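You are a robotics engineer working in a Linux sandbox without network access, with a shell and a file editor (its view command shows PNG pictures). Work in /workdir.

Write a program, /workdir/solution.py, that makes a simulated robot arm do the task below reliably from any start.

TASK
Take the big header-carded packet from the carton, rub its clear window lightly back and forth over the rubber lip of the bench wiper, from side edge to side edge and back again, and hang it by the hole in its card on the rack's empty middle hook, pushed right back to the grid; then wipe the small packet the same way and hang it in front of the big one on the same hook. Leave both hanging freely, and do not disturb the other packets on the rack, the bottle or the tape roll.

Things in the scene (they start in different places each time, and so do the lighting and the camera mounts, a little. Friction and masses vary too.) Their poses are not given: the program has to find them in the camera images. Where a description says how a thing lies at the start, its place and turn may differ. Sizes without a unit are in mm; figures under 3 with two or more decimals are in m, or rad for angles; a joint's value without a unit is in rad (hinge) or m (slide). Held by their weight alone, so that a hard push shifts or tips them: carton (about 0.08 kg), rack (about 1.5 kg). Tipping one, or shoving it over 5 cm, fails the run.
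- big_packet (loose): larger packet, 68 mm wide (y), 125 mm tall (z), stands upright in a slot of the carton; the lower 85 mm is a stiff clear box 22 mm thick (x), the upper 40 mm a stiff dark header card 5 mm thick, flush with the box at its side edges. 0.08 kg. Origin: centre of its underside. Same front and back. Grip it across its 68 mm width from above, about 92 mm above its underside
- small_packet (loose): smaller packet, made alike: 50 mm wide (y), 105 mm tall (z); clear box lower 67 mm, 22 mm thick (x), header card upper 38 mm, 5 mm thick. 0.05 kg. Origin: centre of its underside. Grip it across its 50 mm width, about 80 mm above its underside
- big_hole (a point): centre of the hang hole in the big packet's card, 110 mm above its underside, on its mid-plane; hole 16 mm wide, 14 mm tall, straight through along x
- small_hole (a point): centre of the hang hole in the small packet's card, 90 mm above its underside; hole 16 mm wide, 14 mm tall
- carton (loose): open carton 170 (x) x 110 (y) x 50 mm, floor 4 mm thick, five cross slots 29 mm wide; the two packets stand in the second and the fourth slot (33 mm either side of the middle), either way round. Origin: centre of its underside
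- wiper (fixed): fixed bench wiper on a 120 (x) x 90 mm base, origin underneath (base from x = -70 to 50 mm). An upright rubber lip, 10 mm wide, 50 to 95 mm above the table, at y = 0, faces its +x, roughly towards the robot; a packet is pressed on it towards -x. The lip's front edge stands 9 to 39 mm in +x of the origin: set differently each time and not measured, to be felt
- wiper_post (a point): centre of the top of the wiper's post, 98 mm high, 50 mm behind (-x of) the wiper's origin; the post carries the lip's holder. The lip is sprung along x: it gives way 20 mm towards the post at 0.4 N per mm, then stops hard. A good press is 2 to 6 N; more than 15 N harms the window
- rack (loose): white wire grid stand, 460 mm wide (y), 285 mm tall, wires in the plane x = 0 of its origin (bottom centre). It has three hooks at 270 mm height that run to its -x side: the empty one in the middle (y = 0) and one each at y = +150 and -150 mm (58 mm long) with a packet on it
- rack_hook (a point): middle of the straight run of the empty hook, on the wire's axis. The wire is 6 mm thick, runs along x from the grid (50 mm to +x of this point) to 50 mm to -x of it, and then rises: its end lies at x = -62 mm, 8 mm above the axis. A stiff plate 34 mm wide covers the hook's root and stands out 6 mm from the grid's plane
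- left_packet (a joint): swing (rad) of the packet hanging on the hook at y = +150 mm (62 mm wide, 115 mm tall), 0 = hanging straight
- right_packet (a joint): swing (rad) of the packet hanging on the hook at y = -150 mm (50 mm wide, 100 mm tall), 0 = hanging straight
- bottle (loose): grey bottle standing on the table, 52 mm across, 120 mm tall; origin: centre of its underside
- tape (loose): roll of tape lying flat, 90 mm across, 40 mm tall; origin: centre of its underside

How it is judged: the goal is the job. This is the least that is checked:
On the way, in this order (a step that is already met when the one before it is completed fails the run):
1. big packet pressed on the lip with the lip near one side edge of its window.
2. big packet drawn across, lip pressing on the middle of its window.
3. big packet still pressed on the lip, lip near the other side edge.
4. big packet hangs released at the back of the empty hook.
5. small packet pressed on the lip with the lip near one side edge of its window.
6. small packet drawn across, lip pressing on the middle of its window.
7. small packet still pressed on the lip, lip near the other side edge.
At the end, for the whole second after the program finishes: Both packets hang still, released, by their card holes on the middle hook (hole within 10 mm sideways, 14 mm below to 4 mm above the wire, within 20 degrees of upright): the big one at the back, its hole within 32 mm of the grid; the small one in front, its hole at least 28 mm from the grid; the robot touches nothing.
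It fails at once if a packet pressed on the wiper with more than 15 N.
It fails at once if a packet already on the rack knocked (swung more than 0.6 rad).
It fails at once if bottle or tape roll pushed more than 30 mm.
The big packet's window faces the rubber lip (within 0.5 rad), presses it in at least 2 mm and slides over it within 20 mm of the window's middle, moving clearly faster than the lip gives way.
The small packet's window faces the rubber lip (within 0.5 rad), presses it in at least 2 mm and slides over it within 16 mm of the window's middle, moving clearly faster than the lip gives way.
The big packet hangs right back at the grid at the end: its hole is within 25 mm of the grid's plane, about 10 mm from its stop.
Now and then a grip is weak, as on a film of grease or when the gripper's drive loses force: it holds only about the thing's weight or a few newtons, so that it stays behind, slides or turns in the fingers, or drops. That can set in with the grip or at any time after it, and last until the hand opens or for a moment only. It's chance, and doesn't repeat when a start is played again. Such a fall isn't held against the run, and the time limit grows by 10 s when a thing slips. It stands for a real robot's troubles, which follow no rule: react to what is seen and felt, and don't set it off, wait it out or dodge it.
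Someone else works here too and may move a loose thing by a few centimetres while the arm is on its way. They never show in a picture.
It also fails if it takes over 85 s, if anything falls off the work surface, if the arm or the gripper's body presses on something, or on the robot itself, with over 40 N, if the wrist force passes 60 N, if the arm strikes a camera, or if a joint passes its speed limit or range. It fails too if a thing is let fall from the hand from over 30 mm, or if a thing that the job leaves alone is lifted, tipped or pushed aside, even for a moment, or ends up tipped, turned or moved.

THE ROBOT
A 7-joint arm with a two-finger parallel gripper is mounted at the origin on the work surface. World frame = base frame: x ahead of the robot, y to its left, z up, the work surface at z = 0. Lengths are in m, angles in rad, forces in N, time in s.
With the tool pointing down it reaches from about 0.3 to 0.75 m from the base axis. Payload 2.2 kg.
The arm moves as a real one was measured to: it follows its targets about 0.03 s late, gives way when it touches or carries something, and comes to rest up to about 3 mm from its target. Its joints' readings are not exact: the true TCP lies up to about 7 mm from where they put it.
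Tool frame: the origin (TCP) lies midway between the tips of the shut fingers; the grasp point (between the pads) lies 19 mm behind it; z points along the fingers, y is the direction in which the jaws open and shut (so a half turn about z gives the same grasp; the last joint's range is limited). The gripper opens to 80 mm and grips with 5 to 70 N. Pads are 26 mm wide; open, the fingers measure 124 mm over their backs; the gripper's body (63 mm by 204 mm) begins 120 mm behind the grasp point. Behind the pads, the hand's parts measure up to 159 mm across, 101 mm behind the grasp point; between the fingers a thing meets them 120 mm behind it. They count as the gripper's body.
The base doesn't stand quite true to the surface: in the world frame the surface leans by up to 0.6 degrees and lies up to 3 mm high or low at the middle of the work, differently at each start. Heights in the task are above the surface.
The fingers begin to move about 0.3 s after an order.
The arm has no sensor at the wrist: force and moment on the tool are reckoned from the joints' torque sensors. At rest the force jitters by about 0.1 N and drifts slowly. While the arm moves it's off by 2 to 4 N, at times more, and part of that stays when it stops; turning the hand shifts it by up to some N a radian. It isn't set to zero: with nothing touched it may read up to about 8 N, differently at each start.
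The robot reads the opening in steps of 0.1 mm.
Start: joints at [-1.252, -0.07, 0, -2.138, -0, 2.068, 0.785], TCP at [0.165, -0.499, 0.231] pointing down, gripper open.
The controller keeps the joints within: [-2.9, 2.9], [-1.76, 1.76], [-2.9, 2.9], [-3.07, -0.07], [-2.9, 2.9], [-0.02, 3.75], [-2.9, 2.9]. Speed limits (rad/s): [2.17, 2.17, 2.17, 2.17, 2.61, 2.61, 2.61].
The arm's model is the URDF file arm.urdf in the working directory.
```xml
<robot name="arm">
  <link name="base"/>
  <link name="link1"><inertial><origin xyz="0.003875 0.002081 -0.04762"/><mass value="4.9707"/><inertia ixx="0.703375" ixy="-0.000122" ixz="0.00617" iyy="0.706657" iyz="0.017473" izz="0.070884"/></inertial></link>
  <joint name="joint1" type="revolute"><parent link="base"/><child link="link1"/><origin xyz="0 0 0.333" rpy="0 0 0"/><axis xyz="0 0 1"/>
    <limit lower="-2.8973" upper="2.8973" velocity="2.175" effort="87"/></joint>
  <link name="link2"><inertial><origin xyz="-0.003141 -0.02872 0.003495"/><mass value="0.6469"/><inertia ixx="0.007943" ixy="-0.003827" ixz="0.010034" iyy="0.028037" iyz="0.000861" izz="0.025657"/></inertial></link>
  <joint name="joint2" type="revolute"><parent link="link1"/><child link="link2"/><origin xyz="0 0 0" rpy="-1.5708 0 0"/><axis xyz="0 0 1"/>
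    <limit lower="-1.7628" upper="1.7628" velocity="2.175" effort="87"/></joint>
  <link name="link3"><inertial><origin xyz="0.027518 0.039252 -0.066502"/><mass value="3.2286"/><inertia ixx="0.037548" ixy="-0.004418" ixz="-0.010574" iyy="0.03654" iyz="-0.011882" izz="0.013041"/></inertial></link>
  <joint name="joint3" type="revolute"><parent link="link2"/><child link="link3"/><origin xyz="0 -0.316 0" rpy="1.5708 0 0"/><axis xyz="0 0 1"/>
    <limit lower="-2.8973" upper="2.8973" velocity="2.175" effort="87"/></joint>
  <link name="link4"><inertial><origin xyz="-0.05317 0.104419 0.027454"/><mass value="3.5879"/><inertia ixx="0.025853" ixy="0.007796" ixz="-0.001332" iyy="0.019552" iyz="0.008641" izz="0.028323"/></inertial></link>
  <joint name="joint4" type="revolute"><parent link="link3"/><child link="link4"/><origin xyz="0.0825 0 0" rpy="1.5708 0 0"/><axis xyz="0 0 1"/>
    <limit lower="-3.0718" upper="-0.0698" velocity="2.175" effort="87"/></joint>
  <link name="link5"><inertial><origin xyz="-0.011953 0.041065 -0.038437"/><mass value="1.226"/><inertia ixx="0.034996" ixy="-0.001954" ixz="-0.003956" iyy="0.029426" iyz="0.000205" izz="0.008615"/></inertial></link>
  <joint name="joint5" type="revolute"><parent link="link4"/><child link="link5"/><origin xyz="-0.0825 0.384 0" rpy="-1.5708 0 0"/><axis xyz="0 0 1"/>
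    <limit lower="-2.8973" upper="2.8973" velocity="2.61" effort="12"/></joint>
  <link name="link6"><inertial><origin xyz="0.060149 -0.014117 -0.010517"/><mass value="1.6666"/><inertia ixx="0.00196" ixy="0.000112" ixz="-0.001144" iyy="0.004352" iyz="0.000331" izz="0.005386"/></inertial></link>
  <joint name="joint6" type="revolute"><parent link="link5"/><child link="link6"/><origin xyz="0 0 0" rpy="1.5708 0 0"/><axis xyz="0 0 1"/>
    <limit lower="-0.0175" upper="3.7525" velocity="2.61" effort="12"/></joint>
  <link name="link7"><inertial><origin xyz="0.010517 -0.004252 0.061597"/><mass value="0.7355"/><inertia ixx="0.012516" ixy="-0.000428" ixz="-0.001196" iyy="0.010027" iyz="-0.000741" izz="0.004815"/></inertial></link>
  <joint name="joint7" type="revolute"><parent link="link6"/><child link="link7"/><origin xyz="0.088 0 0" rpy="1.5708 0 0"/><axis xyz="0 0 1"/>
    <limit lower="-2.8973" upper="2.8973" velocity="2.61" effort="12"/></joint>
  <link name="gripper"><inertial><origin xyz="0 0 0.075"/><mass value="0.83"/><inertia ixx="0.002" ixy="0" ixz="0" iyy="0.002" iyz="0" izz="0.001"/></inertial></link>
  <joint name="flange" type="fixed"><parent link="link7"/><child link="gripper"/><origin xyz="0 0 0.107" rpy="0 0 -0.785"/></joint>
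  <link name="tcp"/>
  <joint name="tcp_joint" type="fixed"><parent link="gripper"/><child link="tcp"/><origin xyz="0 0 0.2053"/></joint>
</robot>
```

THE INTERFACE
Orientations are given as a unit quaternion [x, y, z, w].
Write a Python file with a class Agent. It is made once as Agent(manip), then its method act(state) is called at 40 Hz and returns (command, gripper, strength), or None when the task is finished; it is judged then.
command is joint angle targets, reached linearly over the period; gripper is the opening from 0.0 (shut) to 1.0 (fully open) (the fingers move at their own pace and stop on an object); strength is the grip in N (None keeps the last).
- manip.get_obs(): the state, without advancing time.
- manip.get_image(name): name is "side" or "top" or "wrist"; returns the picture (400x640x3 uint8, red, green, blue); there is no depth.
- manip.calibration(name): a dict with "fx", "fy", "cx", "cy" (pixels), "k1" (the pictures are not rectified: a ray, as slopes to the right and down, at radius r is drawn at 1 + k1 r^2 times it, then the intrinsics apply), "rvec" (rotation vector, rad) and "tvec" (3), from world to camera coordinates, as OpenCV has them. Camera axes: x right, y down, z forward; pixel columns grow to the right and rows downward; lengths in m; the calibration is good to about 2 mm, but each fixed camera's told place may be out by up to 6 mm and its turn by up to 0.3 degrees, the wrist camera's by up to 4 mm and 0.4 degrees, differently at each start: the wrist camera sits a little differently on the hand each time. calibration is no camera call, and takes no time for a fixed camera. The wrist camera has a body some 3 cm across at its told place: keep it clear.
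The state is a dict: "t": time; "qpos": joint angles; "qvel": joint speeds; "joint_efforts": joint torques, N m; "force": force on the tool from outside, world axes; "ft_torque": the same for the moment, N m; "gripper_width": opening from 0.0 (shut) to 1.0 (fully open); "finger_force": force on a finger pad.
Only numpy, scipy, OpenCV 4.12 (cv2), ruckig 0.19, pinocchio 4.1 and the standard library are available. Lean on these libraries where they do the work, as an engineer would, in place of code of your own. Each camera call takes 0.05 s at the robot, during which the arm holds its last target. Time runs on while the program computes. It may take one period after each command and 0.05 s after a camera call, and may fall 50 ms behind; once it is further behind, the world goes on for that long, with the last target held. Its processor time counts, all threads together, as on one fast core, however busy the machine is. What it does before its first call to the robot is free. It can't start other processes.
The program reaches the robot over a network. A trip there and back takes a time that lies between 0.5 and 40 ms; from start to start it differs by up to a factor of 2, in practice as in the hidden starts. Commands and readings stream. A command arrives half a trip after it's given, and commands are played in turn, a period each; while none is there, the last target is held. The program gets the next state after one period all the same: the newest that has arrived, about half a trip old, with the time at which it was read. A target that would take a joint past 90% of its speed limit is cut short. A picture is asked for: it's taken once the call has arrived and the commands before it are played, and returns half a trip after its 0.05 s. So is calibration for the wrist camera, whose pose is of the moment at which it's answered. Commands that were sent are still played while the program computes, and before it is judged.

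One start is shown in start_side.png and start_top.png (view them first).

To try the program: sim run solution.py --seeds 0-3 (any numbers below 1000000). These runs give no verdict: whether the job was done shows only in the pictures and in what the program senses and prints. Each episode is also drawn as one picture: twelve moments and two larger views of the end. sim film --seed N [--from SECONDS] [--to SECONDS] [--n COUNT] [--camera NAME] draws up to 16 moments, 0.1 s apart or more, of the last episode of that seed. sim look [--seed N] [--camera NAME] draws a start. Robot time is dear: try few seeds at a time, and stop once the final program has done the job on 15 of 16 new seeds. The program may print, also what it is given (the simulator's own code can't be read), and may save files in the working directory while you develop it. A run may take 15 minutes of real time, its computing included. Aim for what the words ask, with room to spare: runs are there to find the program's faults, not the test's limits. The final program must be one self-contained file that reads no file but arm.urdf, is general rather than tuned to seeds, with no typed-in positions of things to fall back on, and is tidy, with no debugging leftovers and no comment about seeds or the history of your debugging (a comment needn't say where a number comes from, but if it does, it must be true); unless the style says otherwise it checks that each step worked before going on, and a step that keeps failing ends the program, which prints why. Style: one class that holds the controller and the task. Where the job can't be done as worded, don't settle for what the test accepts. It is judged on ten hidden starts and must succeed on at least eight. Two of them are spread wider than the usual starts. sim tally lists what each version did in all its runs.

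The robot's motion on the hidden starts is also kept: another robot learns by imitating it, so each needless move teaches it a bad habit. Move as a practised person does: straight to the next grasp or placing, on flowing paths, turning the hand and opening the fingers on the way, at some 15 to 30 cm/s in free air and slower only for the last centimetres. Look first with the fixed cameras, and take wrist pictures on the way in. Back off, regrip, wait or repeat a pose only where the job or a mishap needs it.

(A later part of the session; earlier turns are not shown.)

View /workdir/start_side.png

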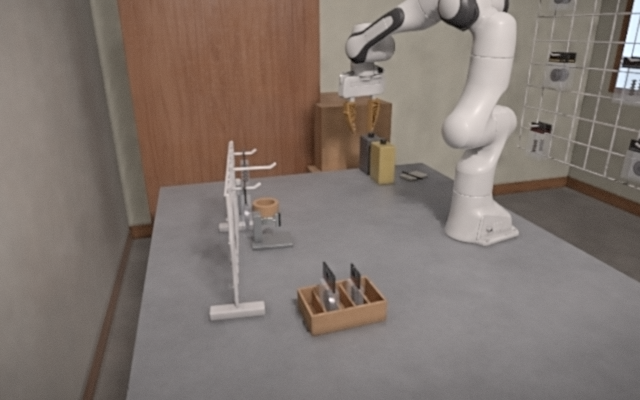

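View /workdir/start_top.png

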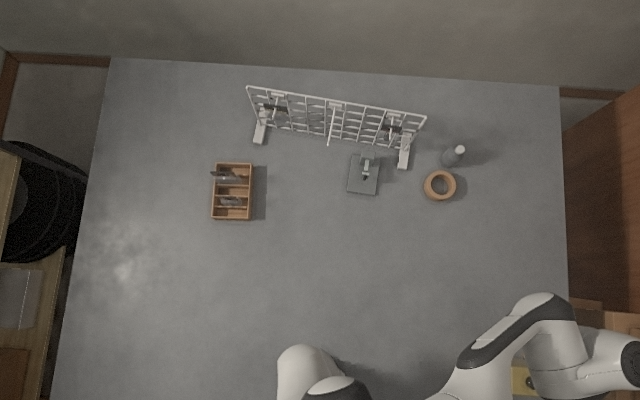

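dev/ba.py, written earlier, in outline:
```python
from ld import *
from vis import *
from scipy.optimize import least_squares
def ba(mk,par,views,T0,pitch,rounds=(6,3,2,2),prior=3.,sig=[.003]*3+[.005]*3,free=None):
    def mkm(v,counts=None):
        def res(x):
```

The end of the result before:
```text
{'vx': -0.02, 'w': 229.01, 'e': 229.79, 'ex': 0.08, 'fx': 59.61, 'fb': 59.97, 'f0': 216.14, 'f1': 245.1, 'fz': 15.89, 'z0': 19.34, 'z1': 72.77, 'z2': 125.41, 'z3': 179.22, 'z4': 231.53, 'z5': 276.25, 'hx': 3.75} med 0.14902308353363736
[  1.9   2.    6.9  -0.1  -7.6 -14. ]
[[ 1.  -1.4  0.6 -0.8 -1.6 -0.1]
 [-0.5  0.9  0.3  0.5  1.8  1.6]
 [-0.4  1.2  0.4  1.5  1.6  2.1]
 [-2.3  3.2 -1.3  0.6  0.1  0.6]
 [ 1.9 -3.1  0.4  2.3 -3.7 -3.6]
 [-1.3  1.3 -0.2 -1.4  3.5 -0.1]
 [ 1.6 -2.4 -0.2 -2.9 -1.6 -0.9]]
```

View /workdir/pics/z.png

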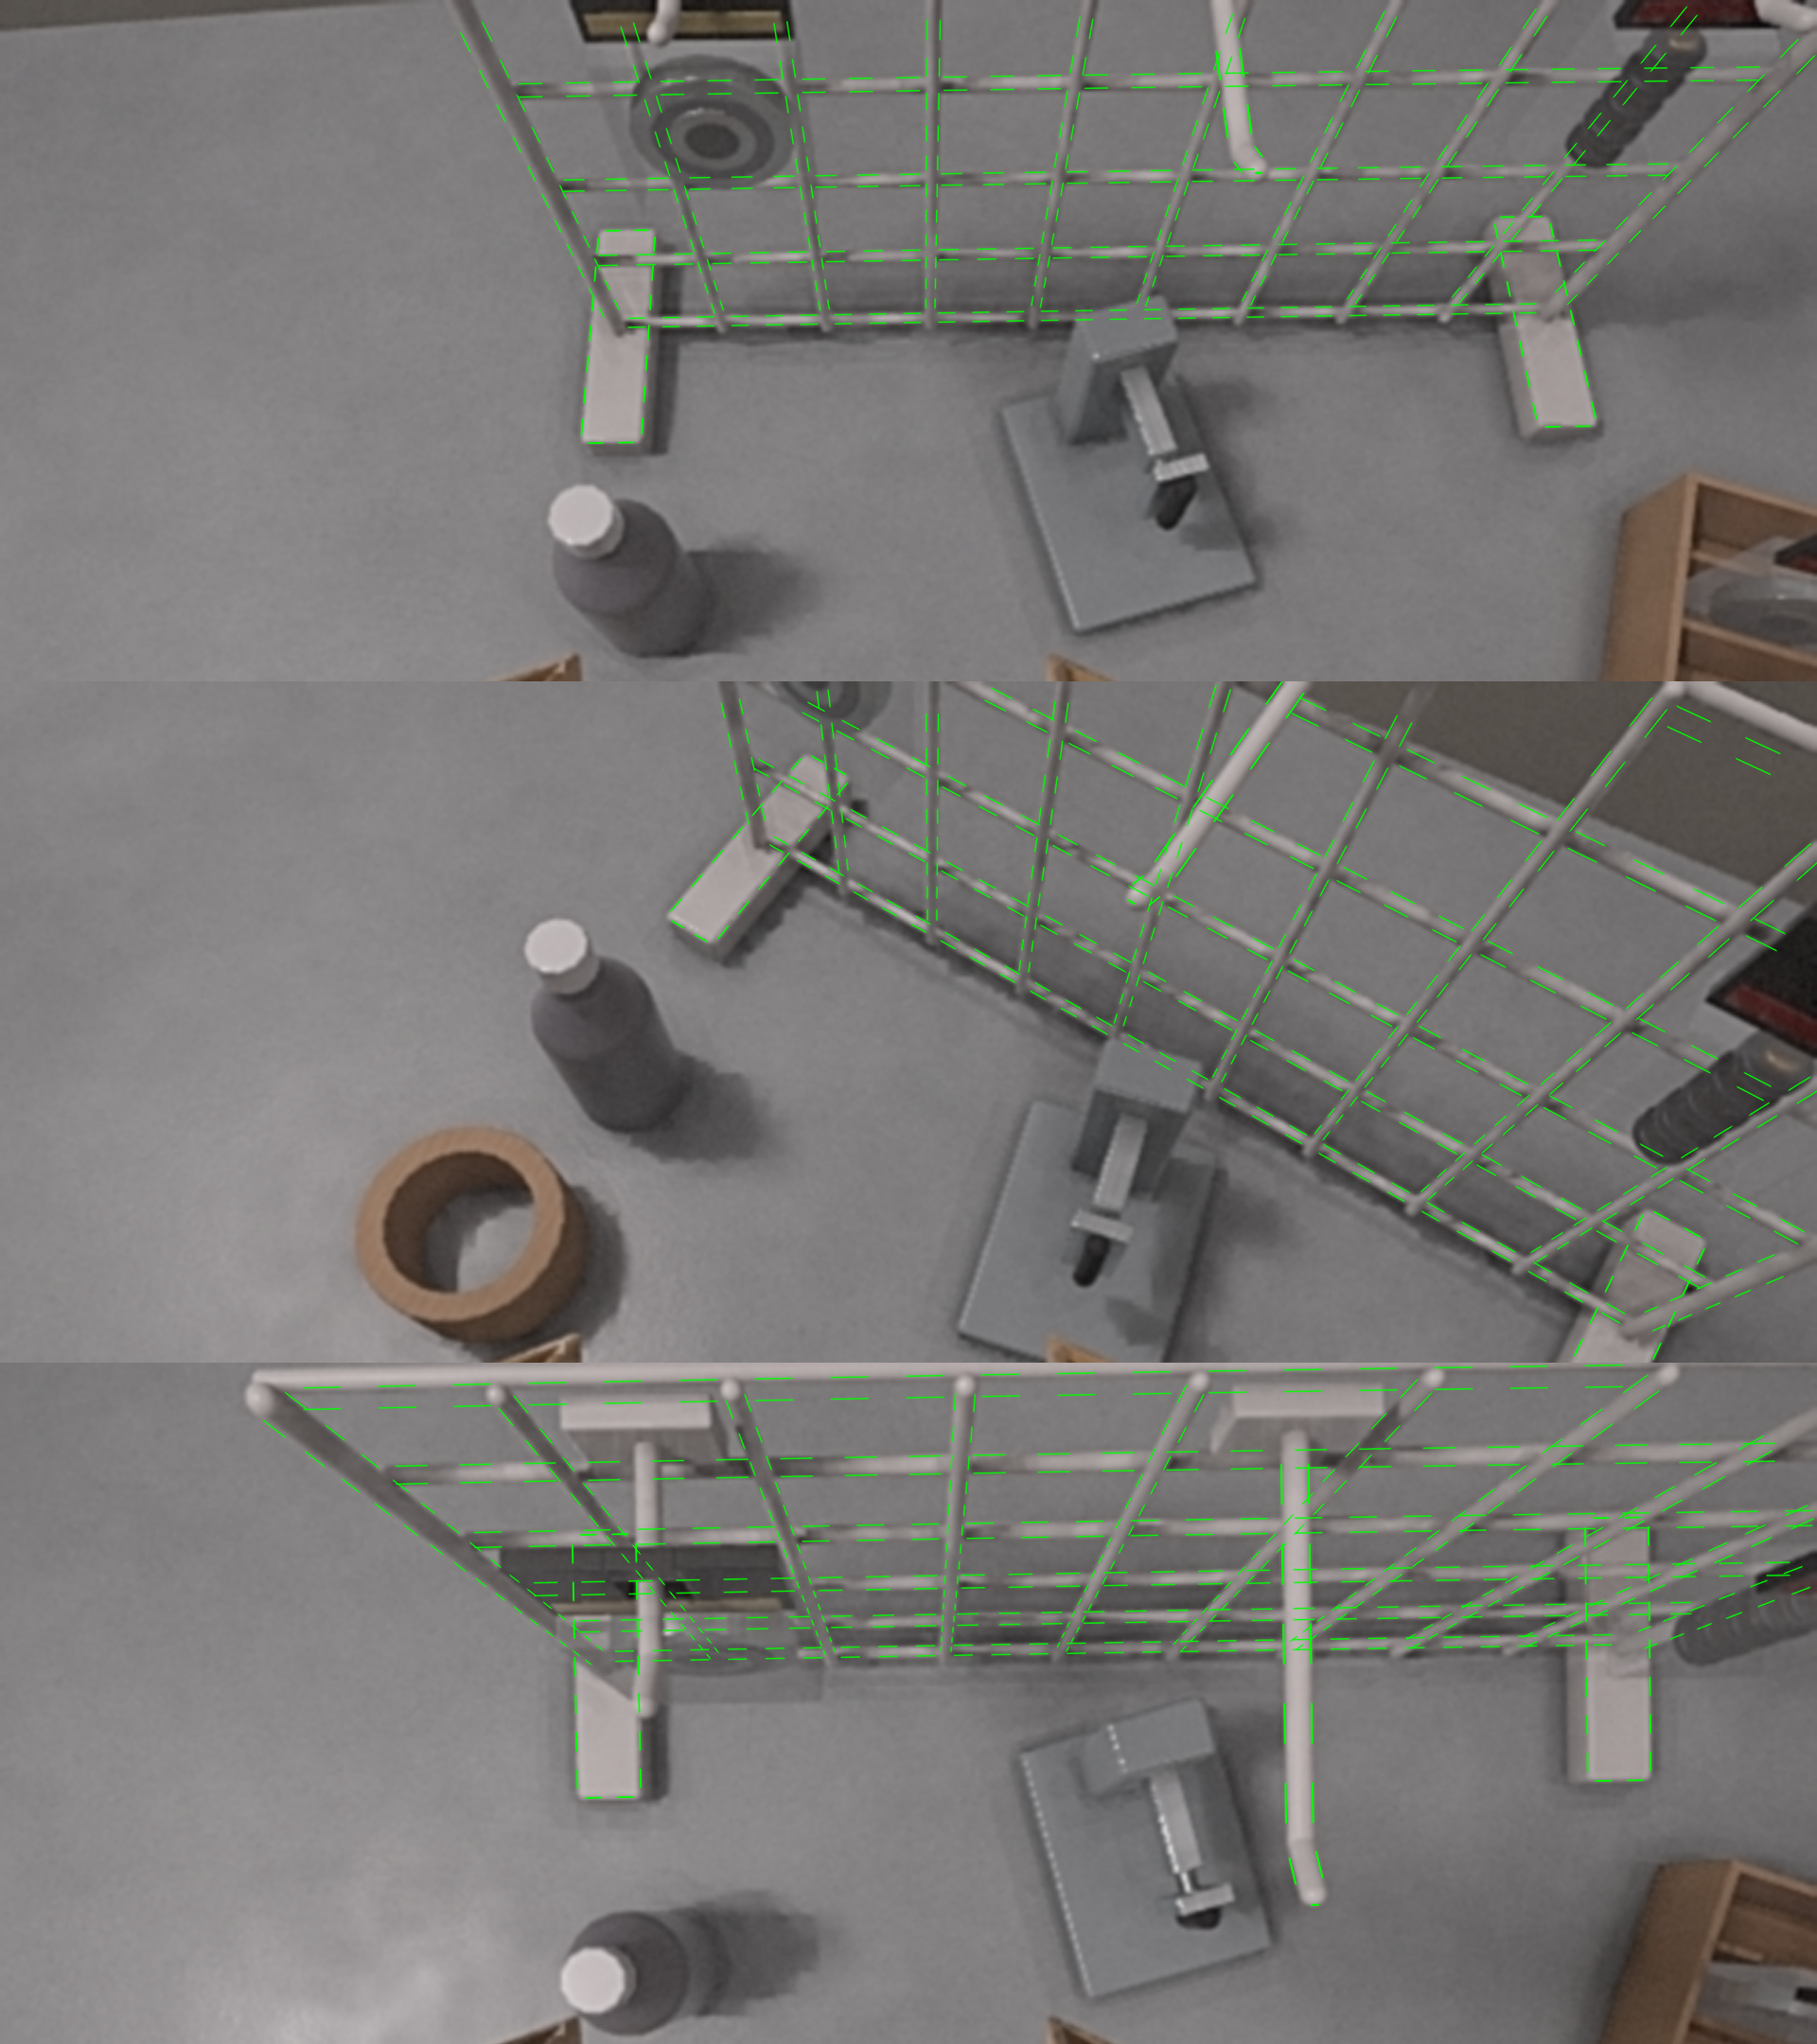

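```bash
cd /workdir/dev; cat > ba2.py <<'E'
from ba import *
V=[make_view(P[i]['im'],P[i]['cal']) for i in range(8,15)]
sh,Ts=ba(rack,dict(vx=0,w=230,e=230,ex=0,fx=60,fb=60,f0=215,f1=245,fz=16,z0=20,z1=73,z2=126,z3=179,z4=232,z5=285,hx=4),V,frame((.6973,.0216,0.006),-.075),17,rounds=(10,8,6,4,3,2,2))
print(np.array([apply(T,[-.112,0,.278]) for T in Ts])*1e3)
a=np.vstack([draw(V[i],[(sh,Ts[i])],3)[:420,400:1600] for i in (2,4)])
def wiper(p):
    e=p.e
    return rectangle(-70,50,-45,45,p.bz)+rectangle(-50-p.px,-50+p.px,-p.py,p.py,98)+[r for r in rectangle(-36,p.ax,-p.ay,p.ay,p.az)[:3]]+2*rectangle(e-p.h0,e-p.h1,-p.hy,p.hy,p.hz)+3*wire((e-5,0,55),(e-5,0,90),5,-1)
V=[make_view(P[i]['im'],P[i]['cal']) for i in (5,6,7,8,9,10,11,13,14)]
c=np.array([.5512,.0005,0.004]);yaw=.187;T0=frame(c+.05*np.array([np.cos(yaw),np.sin(yaw),0]),yaw+np.pi)
sh,Ts=ba(wiper,dict(e=30,bz=8,px=12,py=18,ax=7,ay=6,az=82,h0=16,h1=10,hy=11,hz=96),V,T0,6,rounds=(10,8,6,4,3,2,2),prior=5)
save('z',tile([draw(v,[(sh,T)],3,(project(v,apply(T,[0,0,.05])),100)) for v,T in zip(V,Ts)],3))
save('z2',a)
m=np.mean([d['wrist'] for d in D],0).astype('u1')
save('w',zoom(D[10]['wrist'][210:400,100:500],4))
E
python3 ba2.py
```

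View /workdir/pics/z.png

View /workdir/pics/z2.png

View /workdir/pics/w.png

```text
{'vx': 1.17, 'w': 228.39, 'e': 229.53, 'ex': 1.61, 'fx': 58.22, 'fb': 61.1, 'f0': 215.72, 'f1': 244.65, 'fz': 15.26, 'z0': 18.74, 'z1': 72.01, 'z2': 125.04, 'z3': 178.27, 'z4': 230.58, 'z5': 284.25, 'hx': 5.02} med 0.1587285875299052
[-1.7  0.1  2.3 -0.2 -7.6 -1.7]
[[ 0.9 -1.3  0.6 -2.   2.1 -0.6]
 [-0.5  0.9  0.4  1.1  0.1  2.2]
 [-0.3  1.1  0.3  1.3  0.   1.4]
 [-2.6  3.2 -1.3  0.9 -0.4  0.7]
 [ 1.7 -3.4  0.6  3.2 -2.  -3.1]
 [-1.2  1.4 -0.3 -1.1  1.8  0.5]
 [ 1.8 -2.4 -0.2 -3.5 -1.5 -1.3]]
[[583.25413639  29.77327596 286.25076413]
 [581.36816137  30.9919666  285.82175253]
 [581.58356228  31.2102257  285.71012878]
 [579.36673326  33.62698204 284.09472184]
 [582.65964537  26.58836101 285.82207584]
 [581.21504942  32.23416217 285.32609636]
 [583.09055452  29.19640936 285.11349654]]
{'e': 28.11, 'bz': 9.5, 'px': 11.55, 'py': 19.13, 'ax': 16.77, 'ay': 5.92, 'az': 83.53, 'h0': 8.72, 'h1': 8.72, 'hy': 10.68, 'hz': 97.26} med 0.10987978685201787
[-1.3  0.8 -5.6  7.3  8.4 -2.3]
[[-0.9 -0.6  2.8 -3.6  3.5  1.4]
 [-0.1  0.2  0.6  0.7 -0.9 -0.9]
 [ 0.1  0.6  0.1  3.4 -1.8 -1.3]
 [-0.4  1.4 -0.7  4.  -2.3 -4.9]
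 [ 0.1 -0.9  0.5 -0.5 -0.7  1.1]
 [-0.6 -1.3  0.5 -5.   2.4  2.4]
 [ 0.4 -3.7  1.1 -0.6  9.8  7.8]
 [ 0.3  1.1 -2.2 -0.4 -6.6 -1.3]
 [ 1.   2.3 -3.1  1.4  0.2 -1.8]]
```

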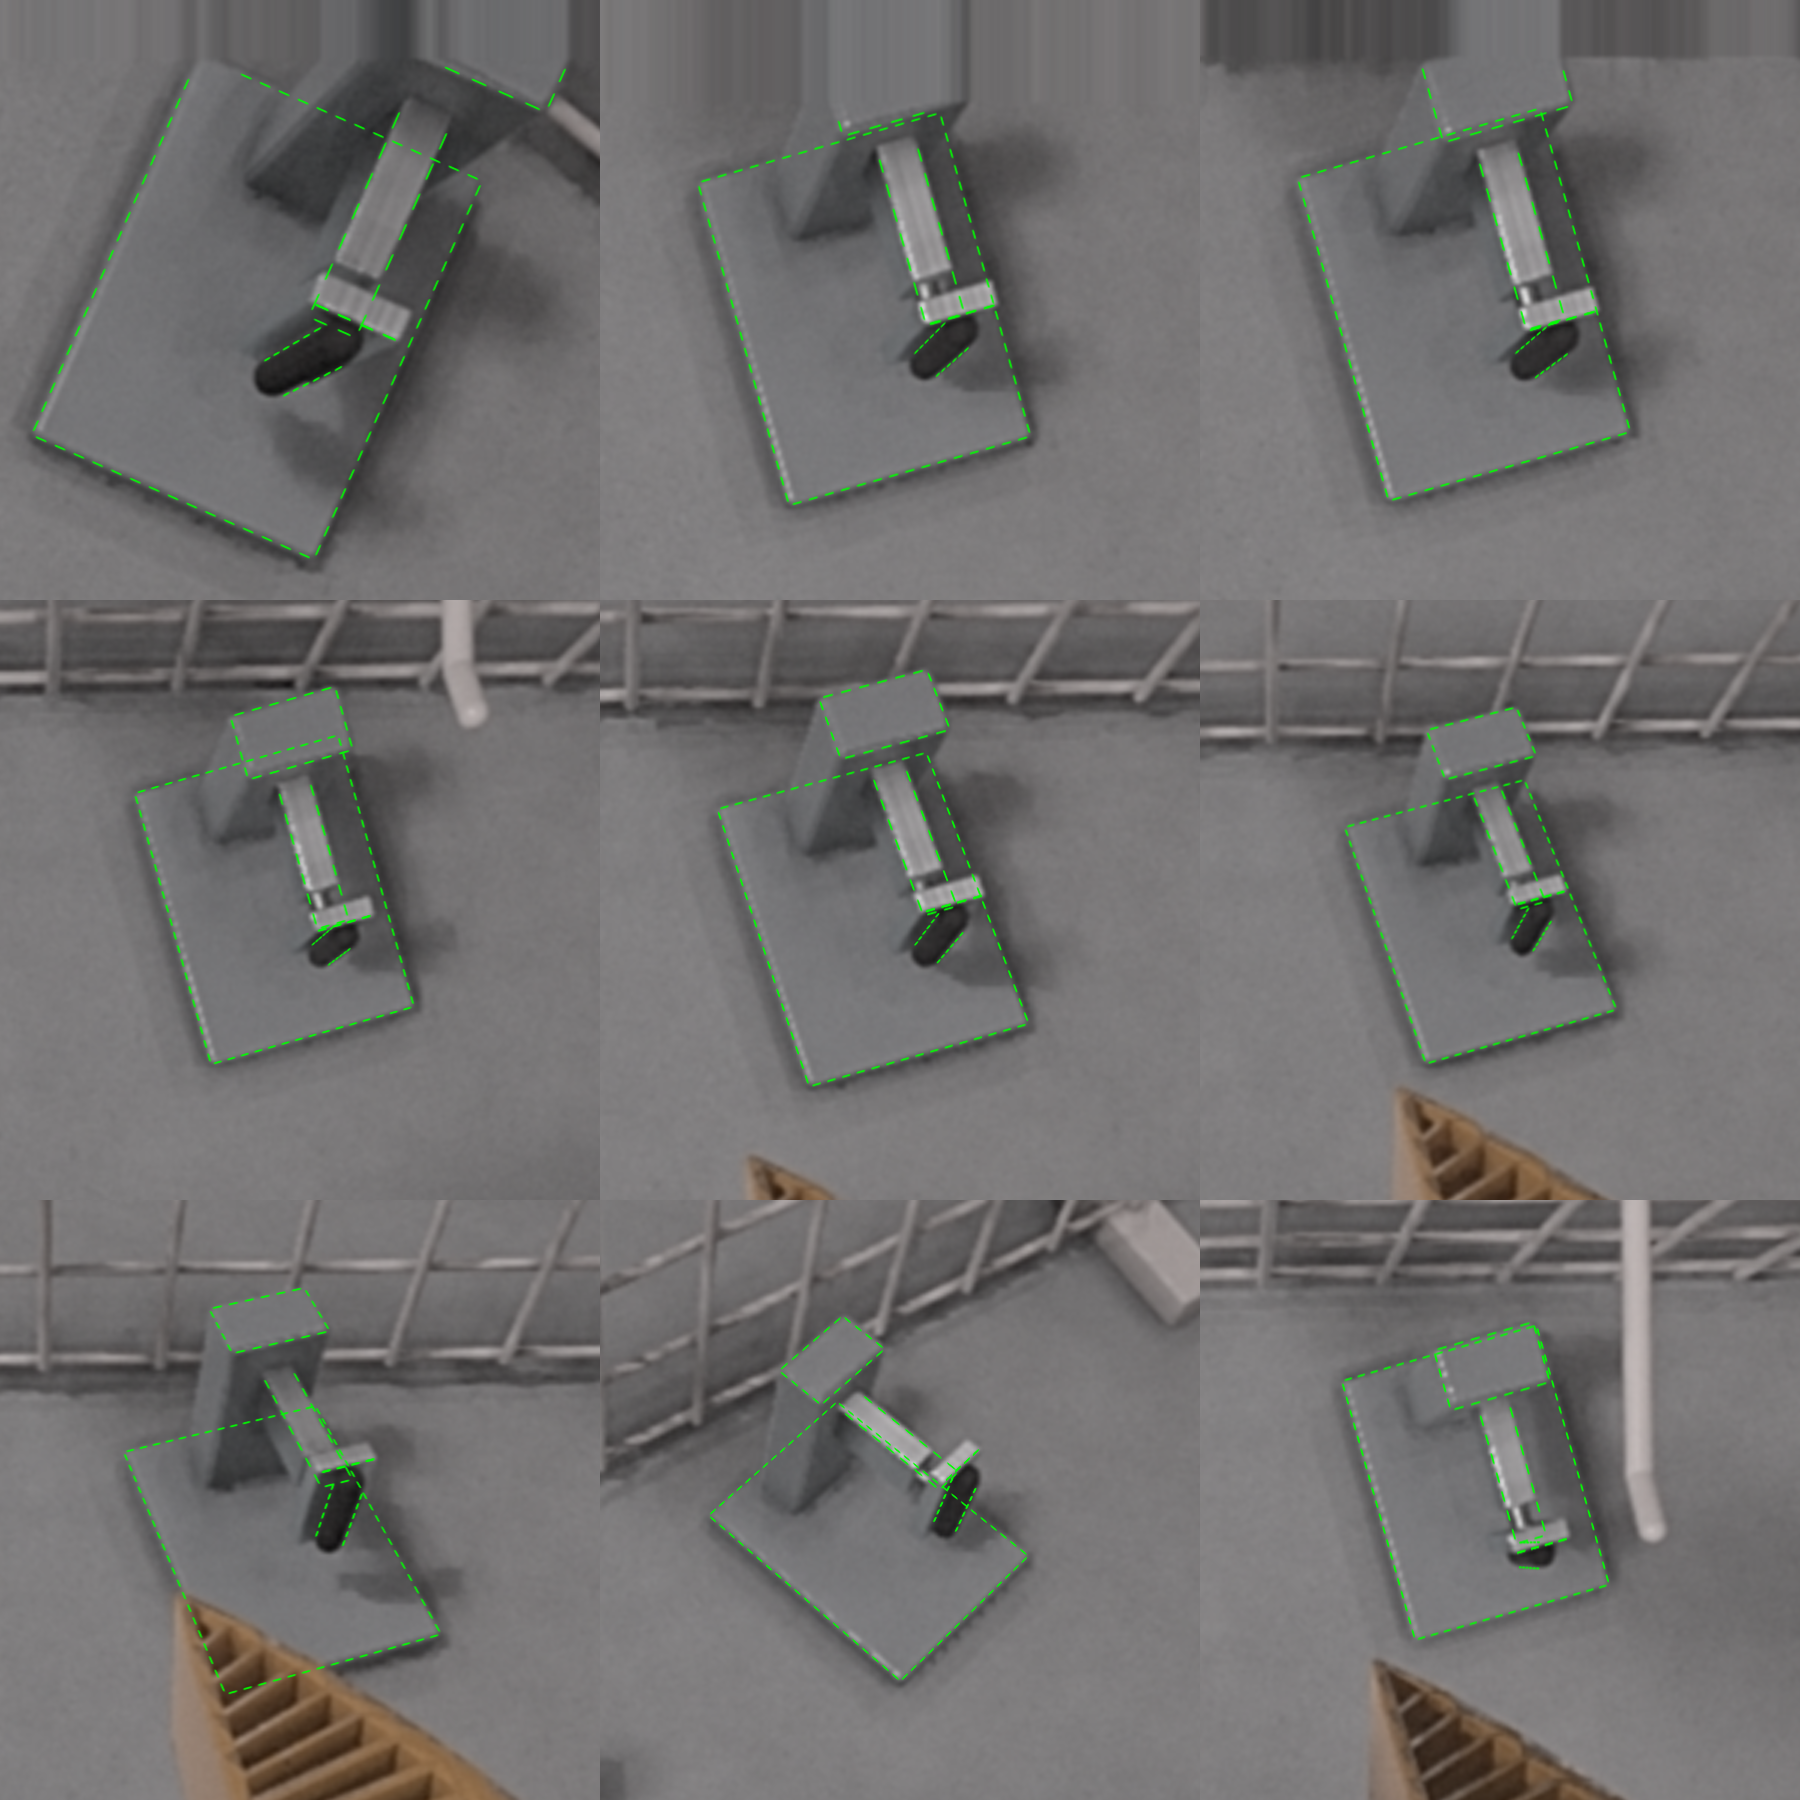

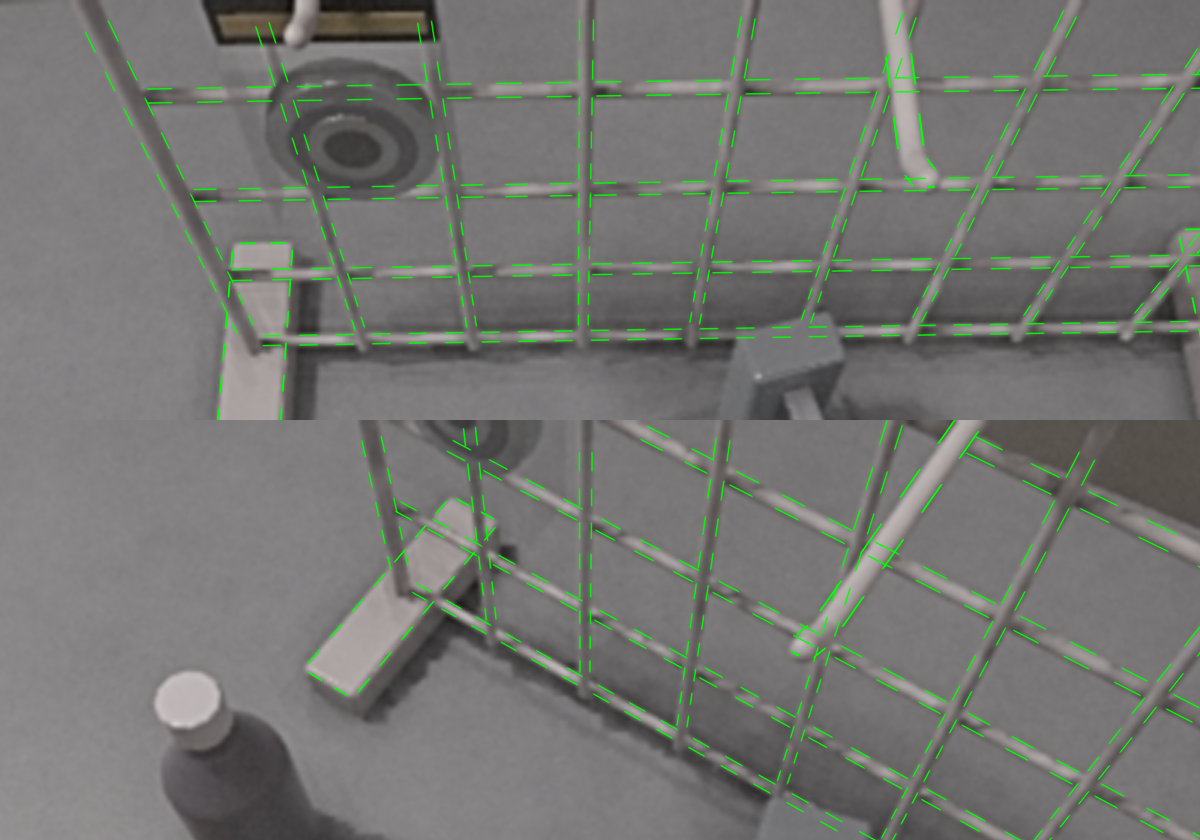

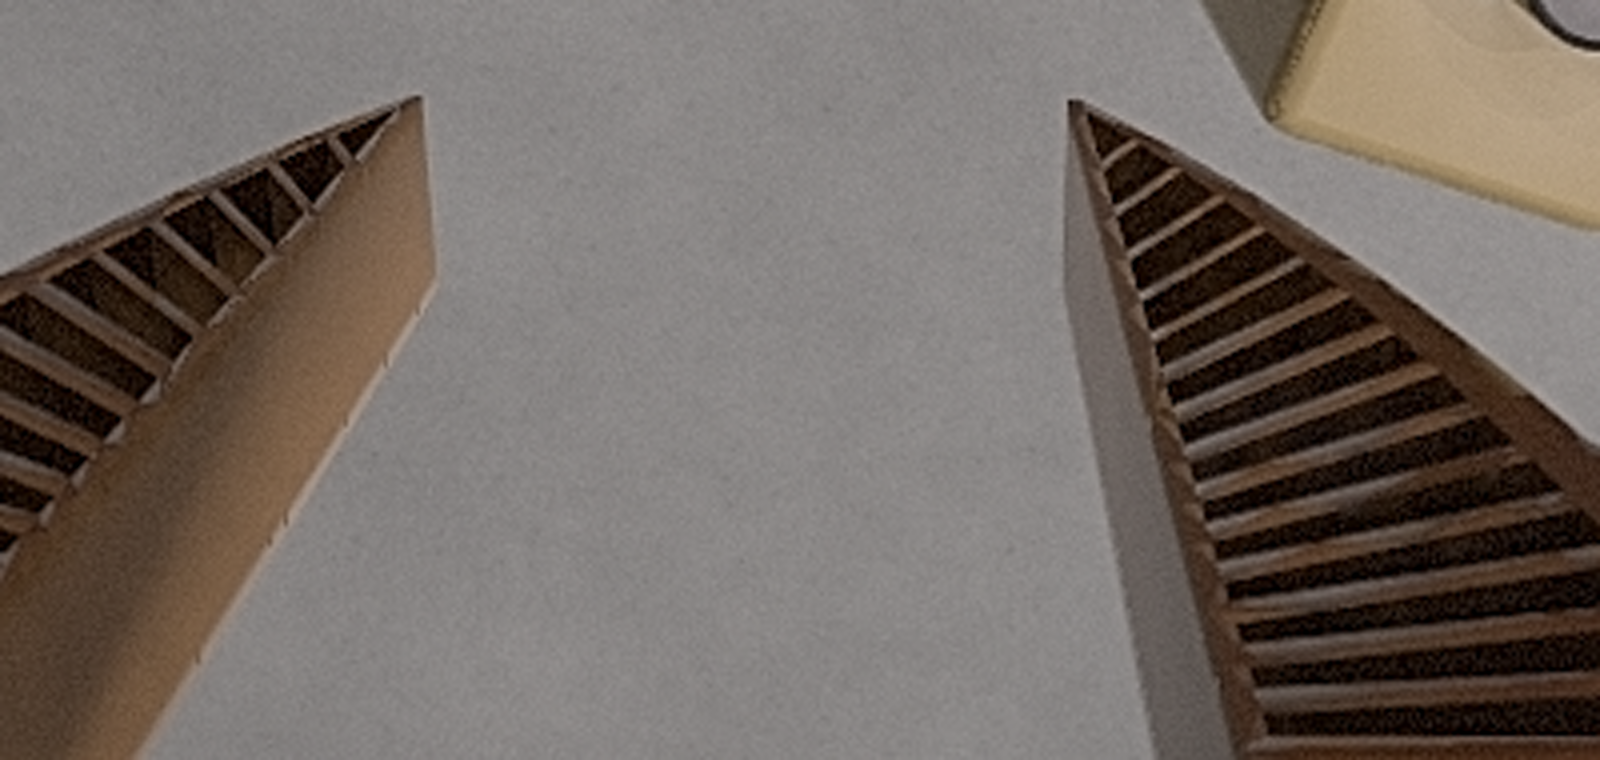

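```bash
cd /workdir/dev; cat > ba3.py <<'E'
from ba import *
def campose(k):
    return make_view(np.zeros((4,4,3),'u1'),k).pose
MOUNT=np.linalg.inv(fk(D[0]['st']['qpos']))@campose(D[0]['wrist_cal'])
def fing(p):
    s=[]
    for g in (1,-1):
        s+=wire((p.a,g*40,p.z),(-p.a,g*40,p.z),0)+wire((-p.a,g*40,p.z),(-p.b,g*40,-50),0)+wire((p.a,g*p.t,p.z),(p.b,g*p.o,-30),0)
    return s
if __name__=='__main__':
  V=[make_view(d['wrist'],d['wrist_cal'],MOUNT) for d in D]
  sh,Ts=ba(fing,dict(a=11,b=13,z=0,t=41.5,o=50),V,np.eye(4),5,rounds=(12,10,8,6,4,3,2,2),prior=1,sig=[.002]*3+[.004]*3)
  save('z',tile([draw(v,[(sh,T)],2)[420:,200:1000] for v,T in list(zip(V,Ts))[:8]],2))
  T=np.array([np.r_[t[:3,3]*1e3,cv2.Rodrigues(t[:3,:3])[0].ravel()*1e3] for t in Ts]);print(T.mean(0),T.std(0))
E
python3 ba3.py
```

View /workdir/pics/z.png

```text
{'a': 10.84, 'b': 10.25, 'z': -0.02, 't': 49.3, 'o': 64.92} med 0.11193349945243525
[-2.1  0.3 -2.   2.5 16.9  7. ]
[[ -2.7   0.1   3.3   0.3   2.9  -1.4]
 [ -2.1   2.2  -3.4   3.1   2.4  34.1]
 [ -0.7  -3.    0.1  -1.8  -4.7   0.1]
 [  0.7  -0.5   0.6  -0.2  -1.8  -1.1]
 [  3.5   1.9   0.2   3.5  16.3  40.2]
 [ -0.5  -0.8  -0.5   1.9  15.1  30.4]
 [  1.6  -0.2   4.6   2.1  -2.8   0.6]
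 [  0.8   0.8  -2.2  -0.1  -7.7  -1.4]
 [  0.8   2.7  -4.1  -9.8  21.7  30.9]
 [ -0.1  -1.5   0.4  -2.    2.4   7. ]
 [ -2.3   1.3   2.6  -6.1  -3.1   6.3]
 [ -1.4  -2.9   2.6   1.7  -1.8   0.9]
 [ -1.1   0.4   0.8  -0.   10.4  -4.2]
 [  1.8  -0.8  -1.5   1.3  -3.5 -10.8]
 [  0.7  -4.3  -1.   -1.   -0.9 -10.1]
 [  0.9   2.2  -1.2  -0.9   2.   -0.5]]
[-2.04915202  0.16426637 -1.87465853  2.11163839 19.8075069  14.55201928] [ 1.61071505  1.97260258  2.30517072  3.30149212  8.18373087 15.97925284]
```

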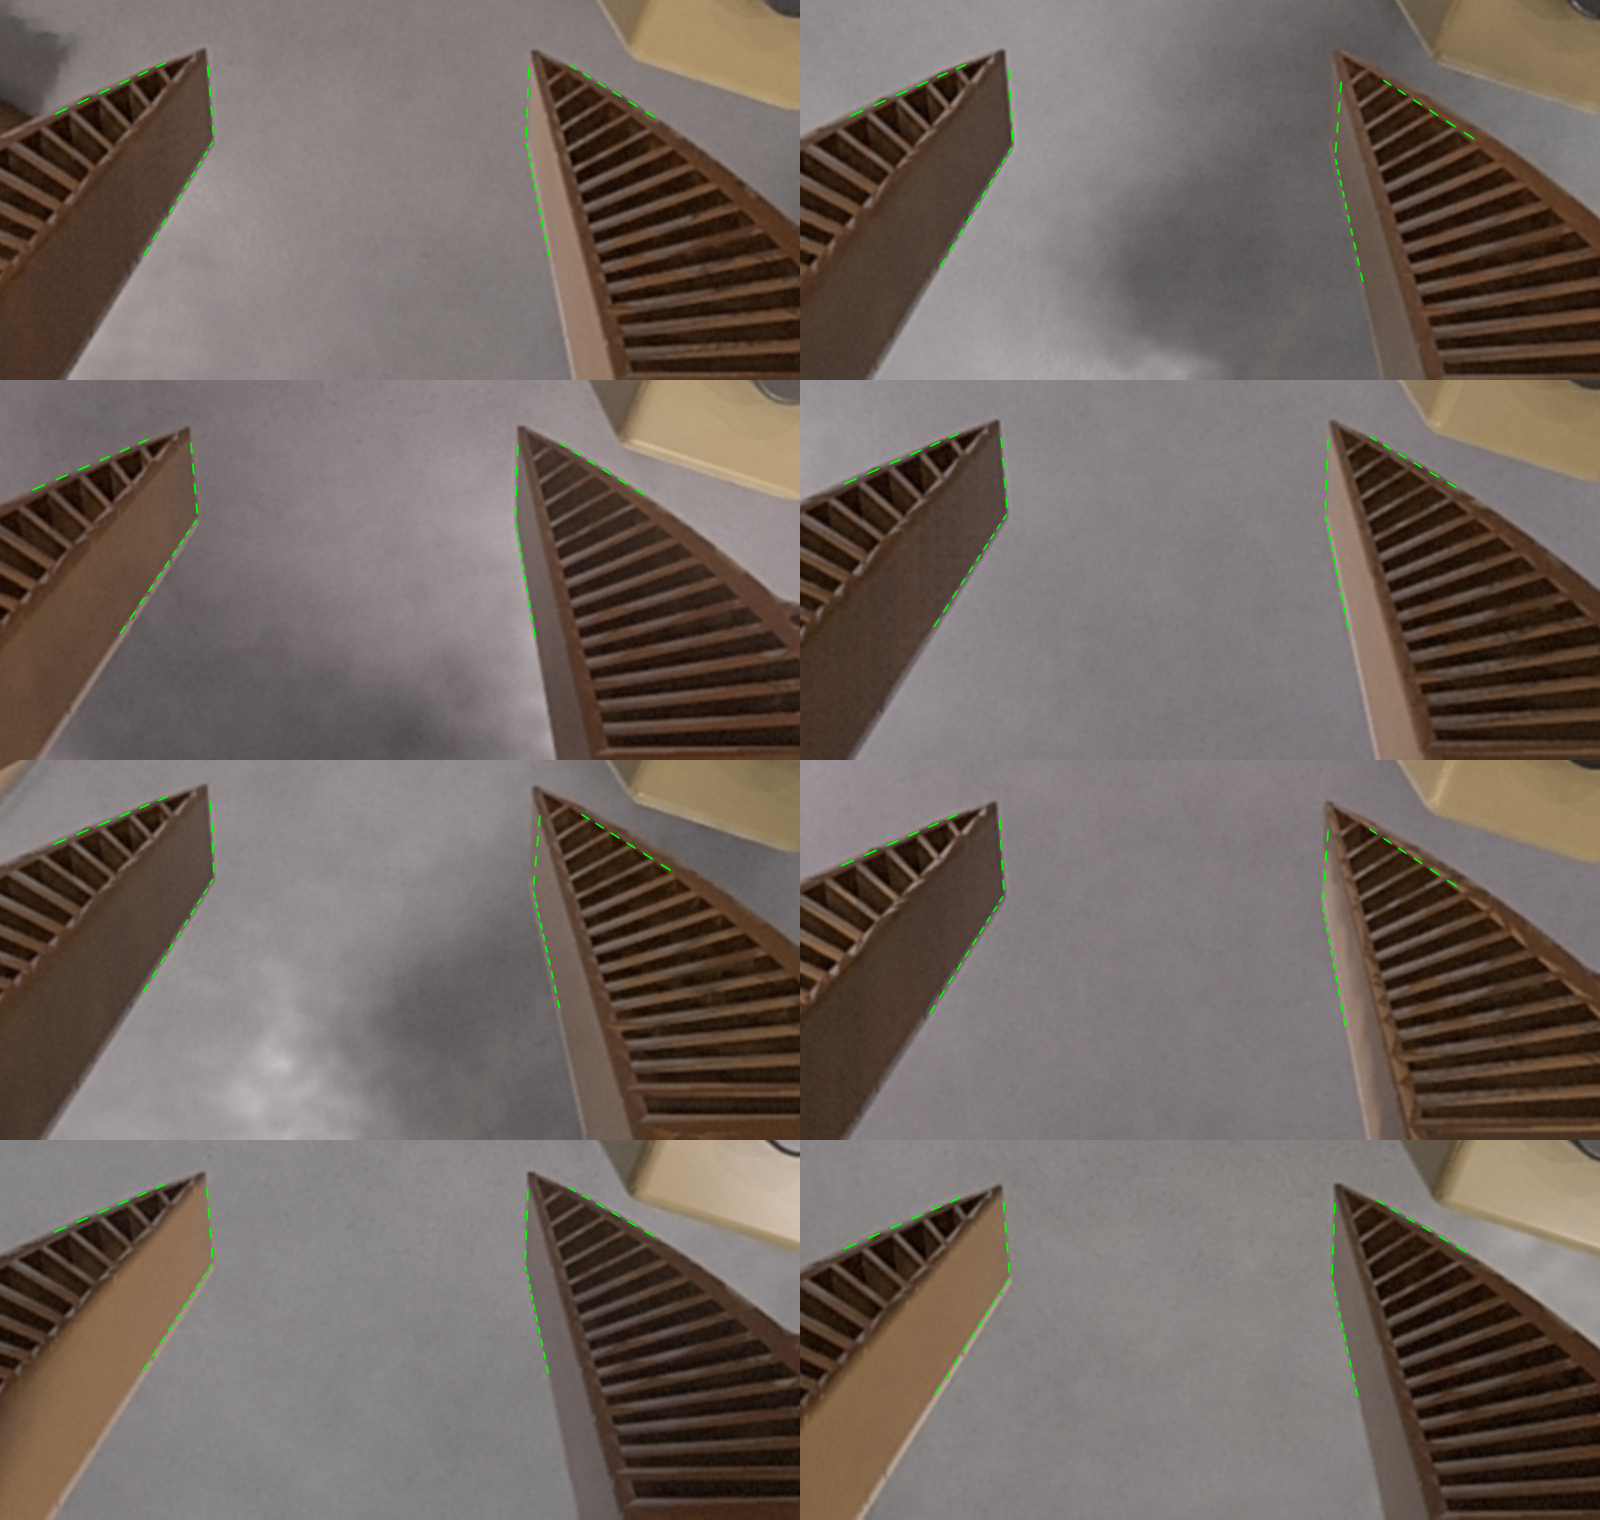

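```bash
cd /workdir/dev; cat >> vis.py <<'E'


def tinted(view):
    """The same view with brightness replaced by how orange each pixel is."""
    tint = 300 * (view.rgb[..., 0] - view.rgb[..., 2]) / (view.rgb[..., 0] + view.rgb[..., 2] + 20)
    return SimpleNamespace(**{**vars(view), "grey": tint, "rgb": cv2.merge([tint] * 3)})
E
cat > ba3.py <<'E'
from ba import *
def campose(k):
    return make_view(np.zeros((4,4,3),'u1'),k).pose
MOUNT=np.linalg.inv(fk(D[0]['st']['qpos']))@campose(D[0]['wrist_cal'])
def fing(p):
    s=[]
    for g in (1,-1):
        s+=wire((p.a,g*40,p.z),(-p.a,g*40,p.z),0,g)+wire((-p.a,g*40,p.z),(-p.b,g*40,-50),0,g)+wire((p.a,g*p.t,p.z),(p.b,g*p.o,-30),0,-g)
    return s
if __name__=='__main__':
  V=[tinted(make_view(d['wrist'],d['wrist_cal'],MOUNT)) for d in D]
  sh,Ts=ba(fing,dict(a=12,b=13,z=0,t=41.5,o=53),V,np.eye(4),5,rounds=(14,10,8,6,4,3,2,2),prior=1,sig=[.002]*3+[.002]*3)
  for v in V: v.rgb=v.rgb*2+50
  save('z',tile([draw(v,[(sh,T)],2)[420:,200:1000] for v,T in list(zip(V,Ts))[:8]],2))
  T=np.array([np.r_[t[:3,3]*1e3,cv2.Rodrigues(t[:3,:3])[0].ravel()*1e3] for t in Ts]);print(T.mean(0),T.std(0))
E
python3 ba3.py
```

View /workdir/pics/z.png

```text
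{'a': 11.82, 'b': 10.02, 'z': -0.42, 't': 39.55, 'o': 58.07} med 0.1274133644371068
[  3.5   2.3 -15.3  -1.9  42.2  25.2]
[[  0.5   3.7  -2.1  -0.5   0.3  10.7]
 [ -4.6  -1.3  13.1   1.8  -0.3 -28.5]
 [  0.7  -0.3  -0.6   0.4  -2.1  -0.4]
 [ -2.5  -2.3  13.2  12.6   2.4 -16.2]
 [  0.4  -1.4  16.2   0.1  -0.2 -18.1]
 [  2.2   1.5  -1.2  -0.5  -2.2   0.3]
 [  2.9   2.6   2.4  -0.4  -0.1   0.8]
 [ -3.   -1.3  12.2   1.7   2.3 -35.5]
 [ -2.1  -0.7  13.3  -3.6   0.2 -26.3]
 [  1.8   1.7  -1.4  -1.6  -0.7  18.4]
 [  0.    4.4  -1.1  -1.8   0.2   9. ]
 [  0.1  -0.1   1.6   0.8  -0.9  -0.8]
 [ -4.4  -1.6  14.2   3.3   0.9 -36.9]
 [  3.7   1.8  -2.4  -0.4   0.4   2.5]
 [  2.7  -1.3  -2.    0.1  -1.2  -1.1]
 [ -2.5  -0.3  13.5  -0.6   1.6 -30.7]]
[ 3.43074559  2.66105464 -9.73512317 -1.38141133 42.27170201 15.58175703] [ 2.28372195  1.99604591  7.36779593  3.35624137  1.29709358 17.23870817]
```

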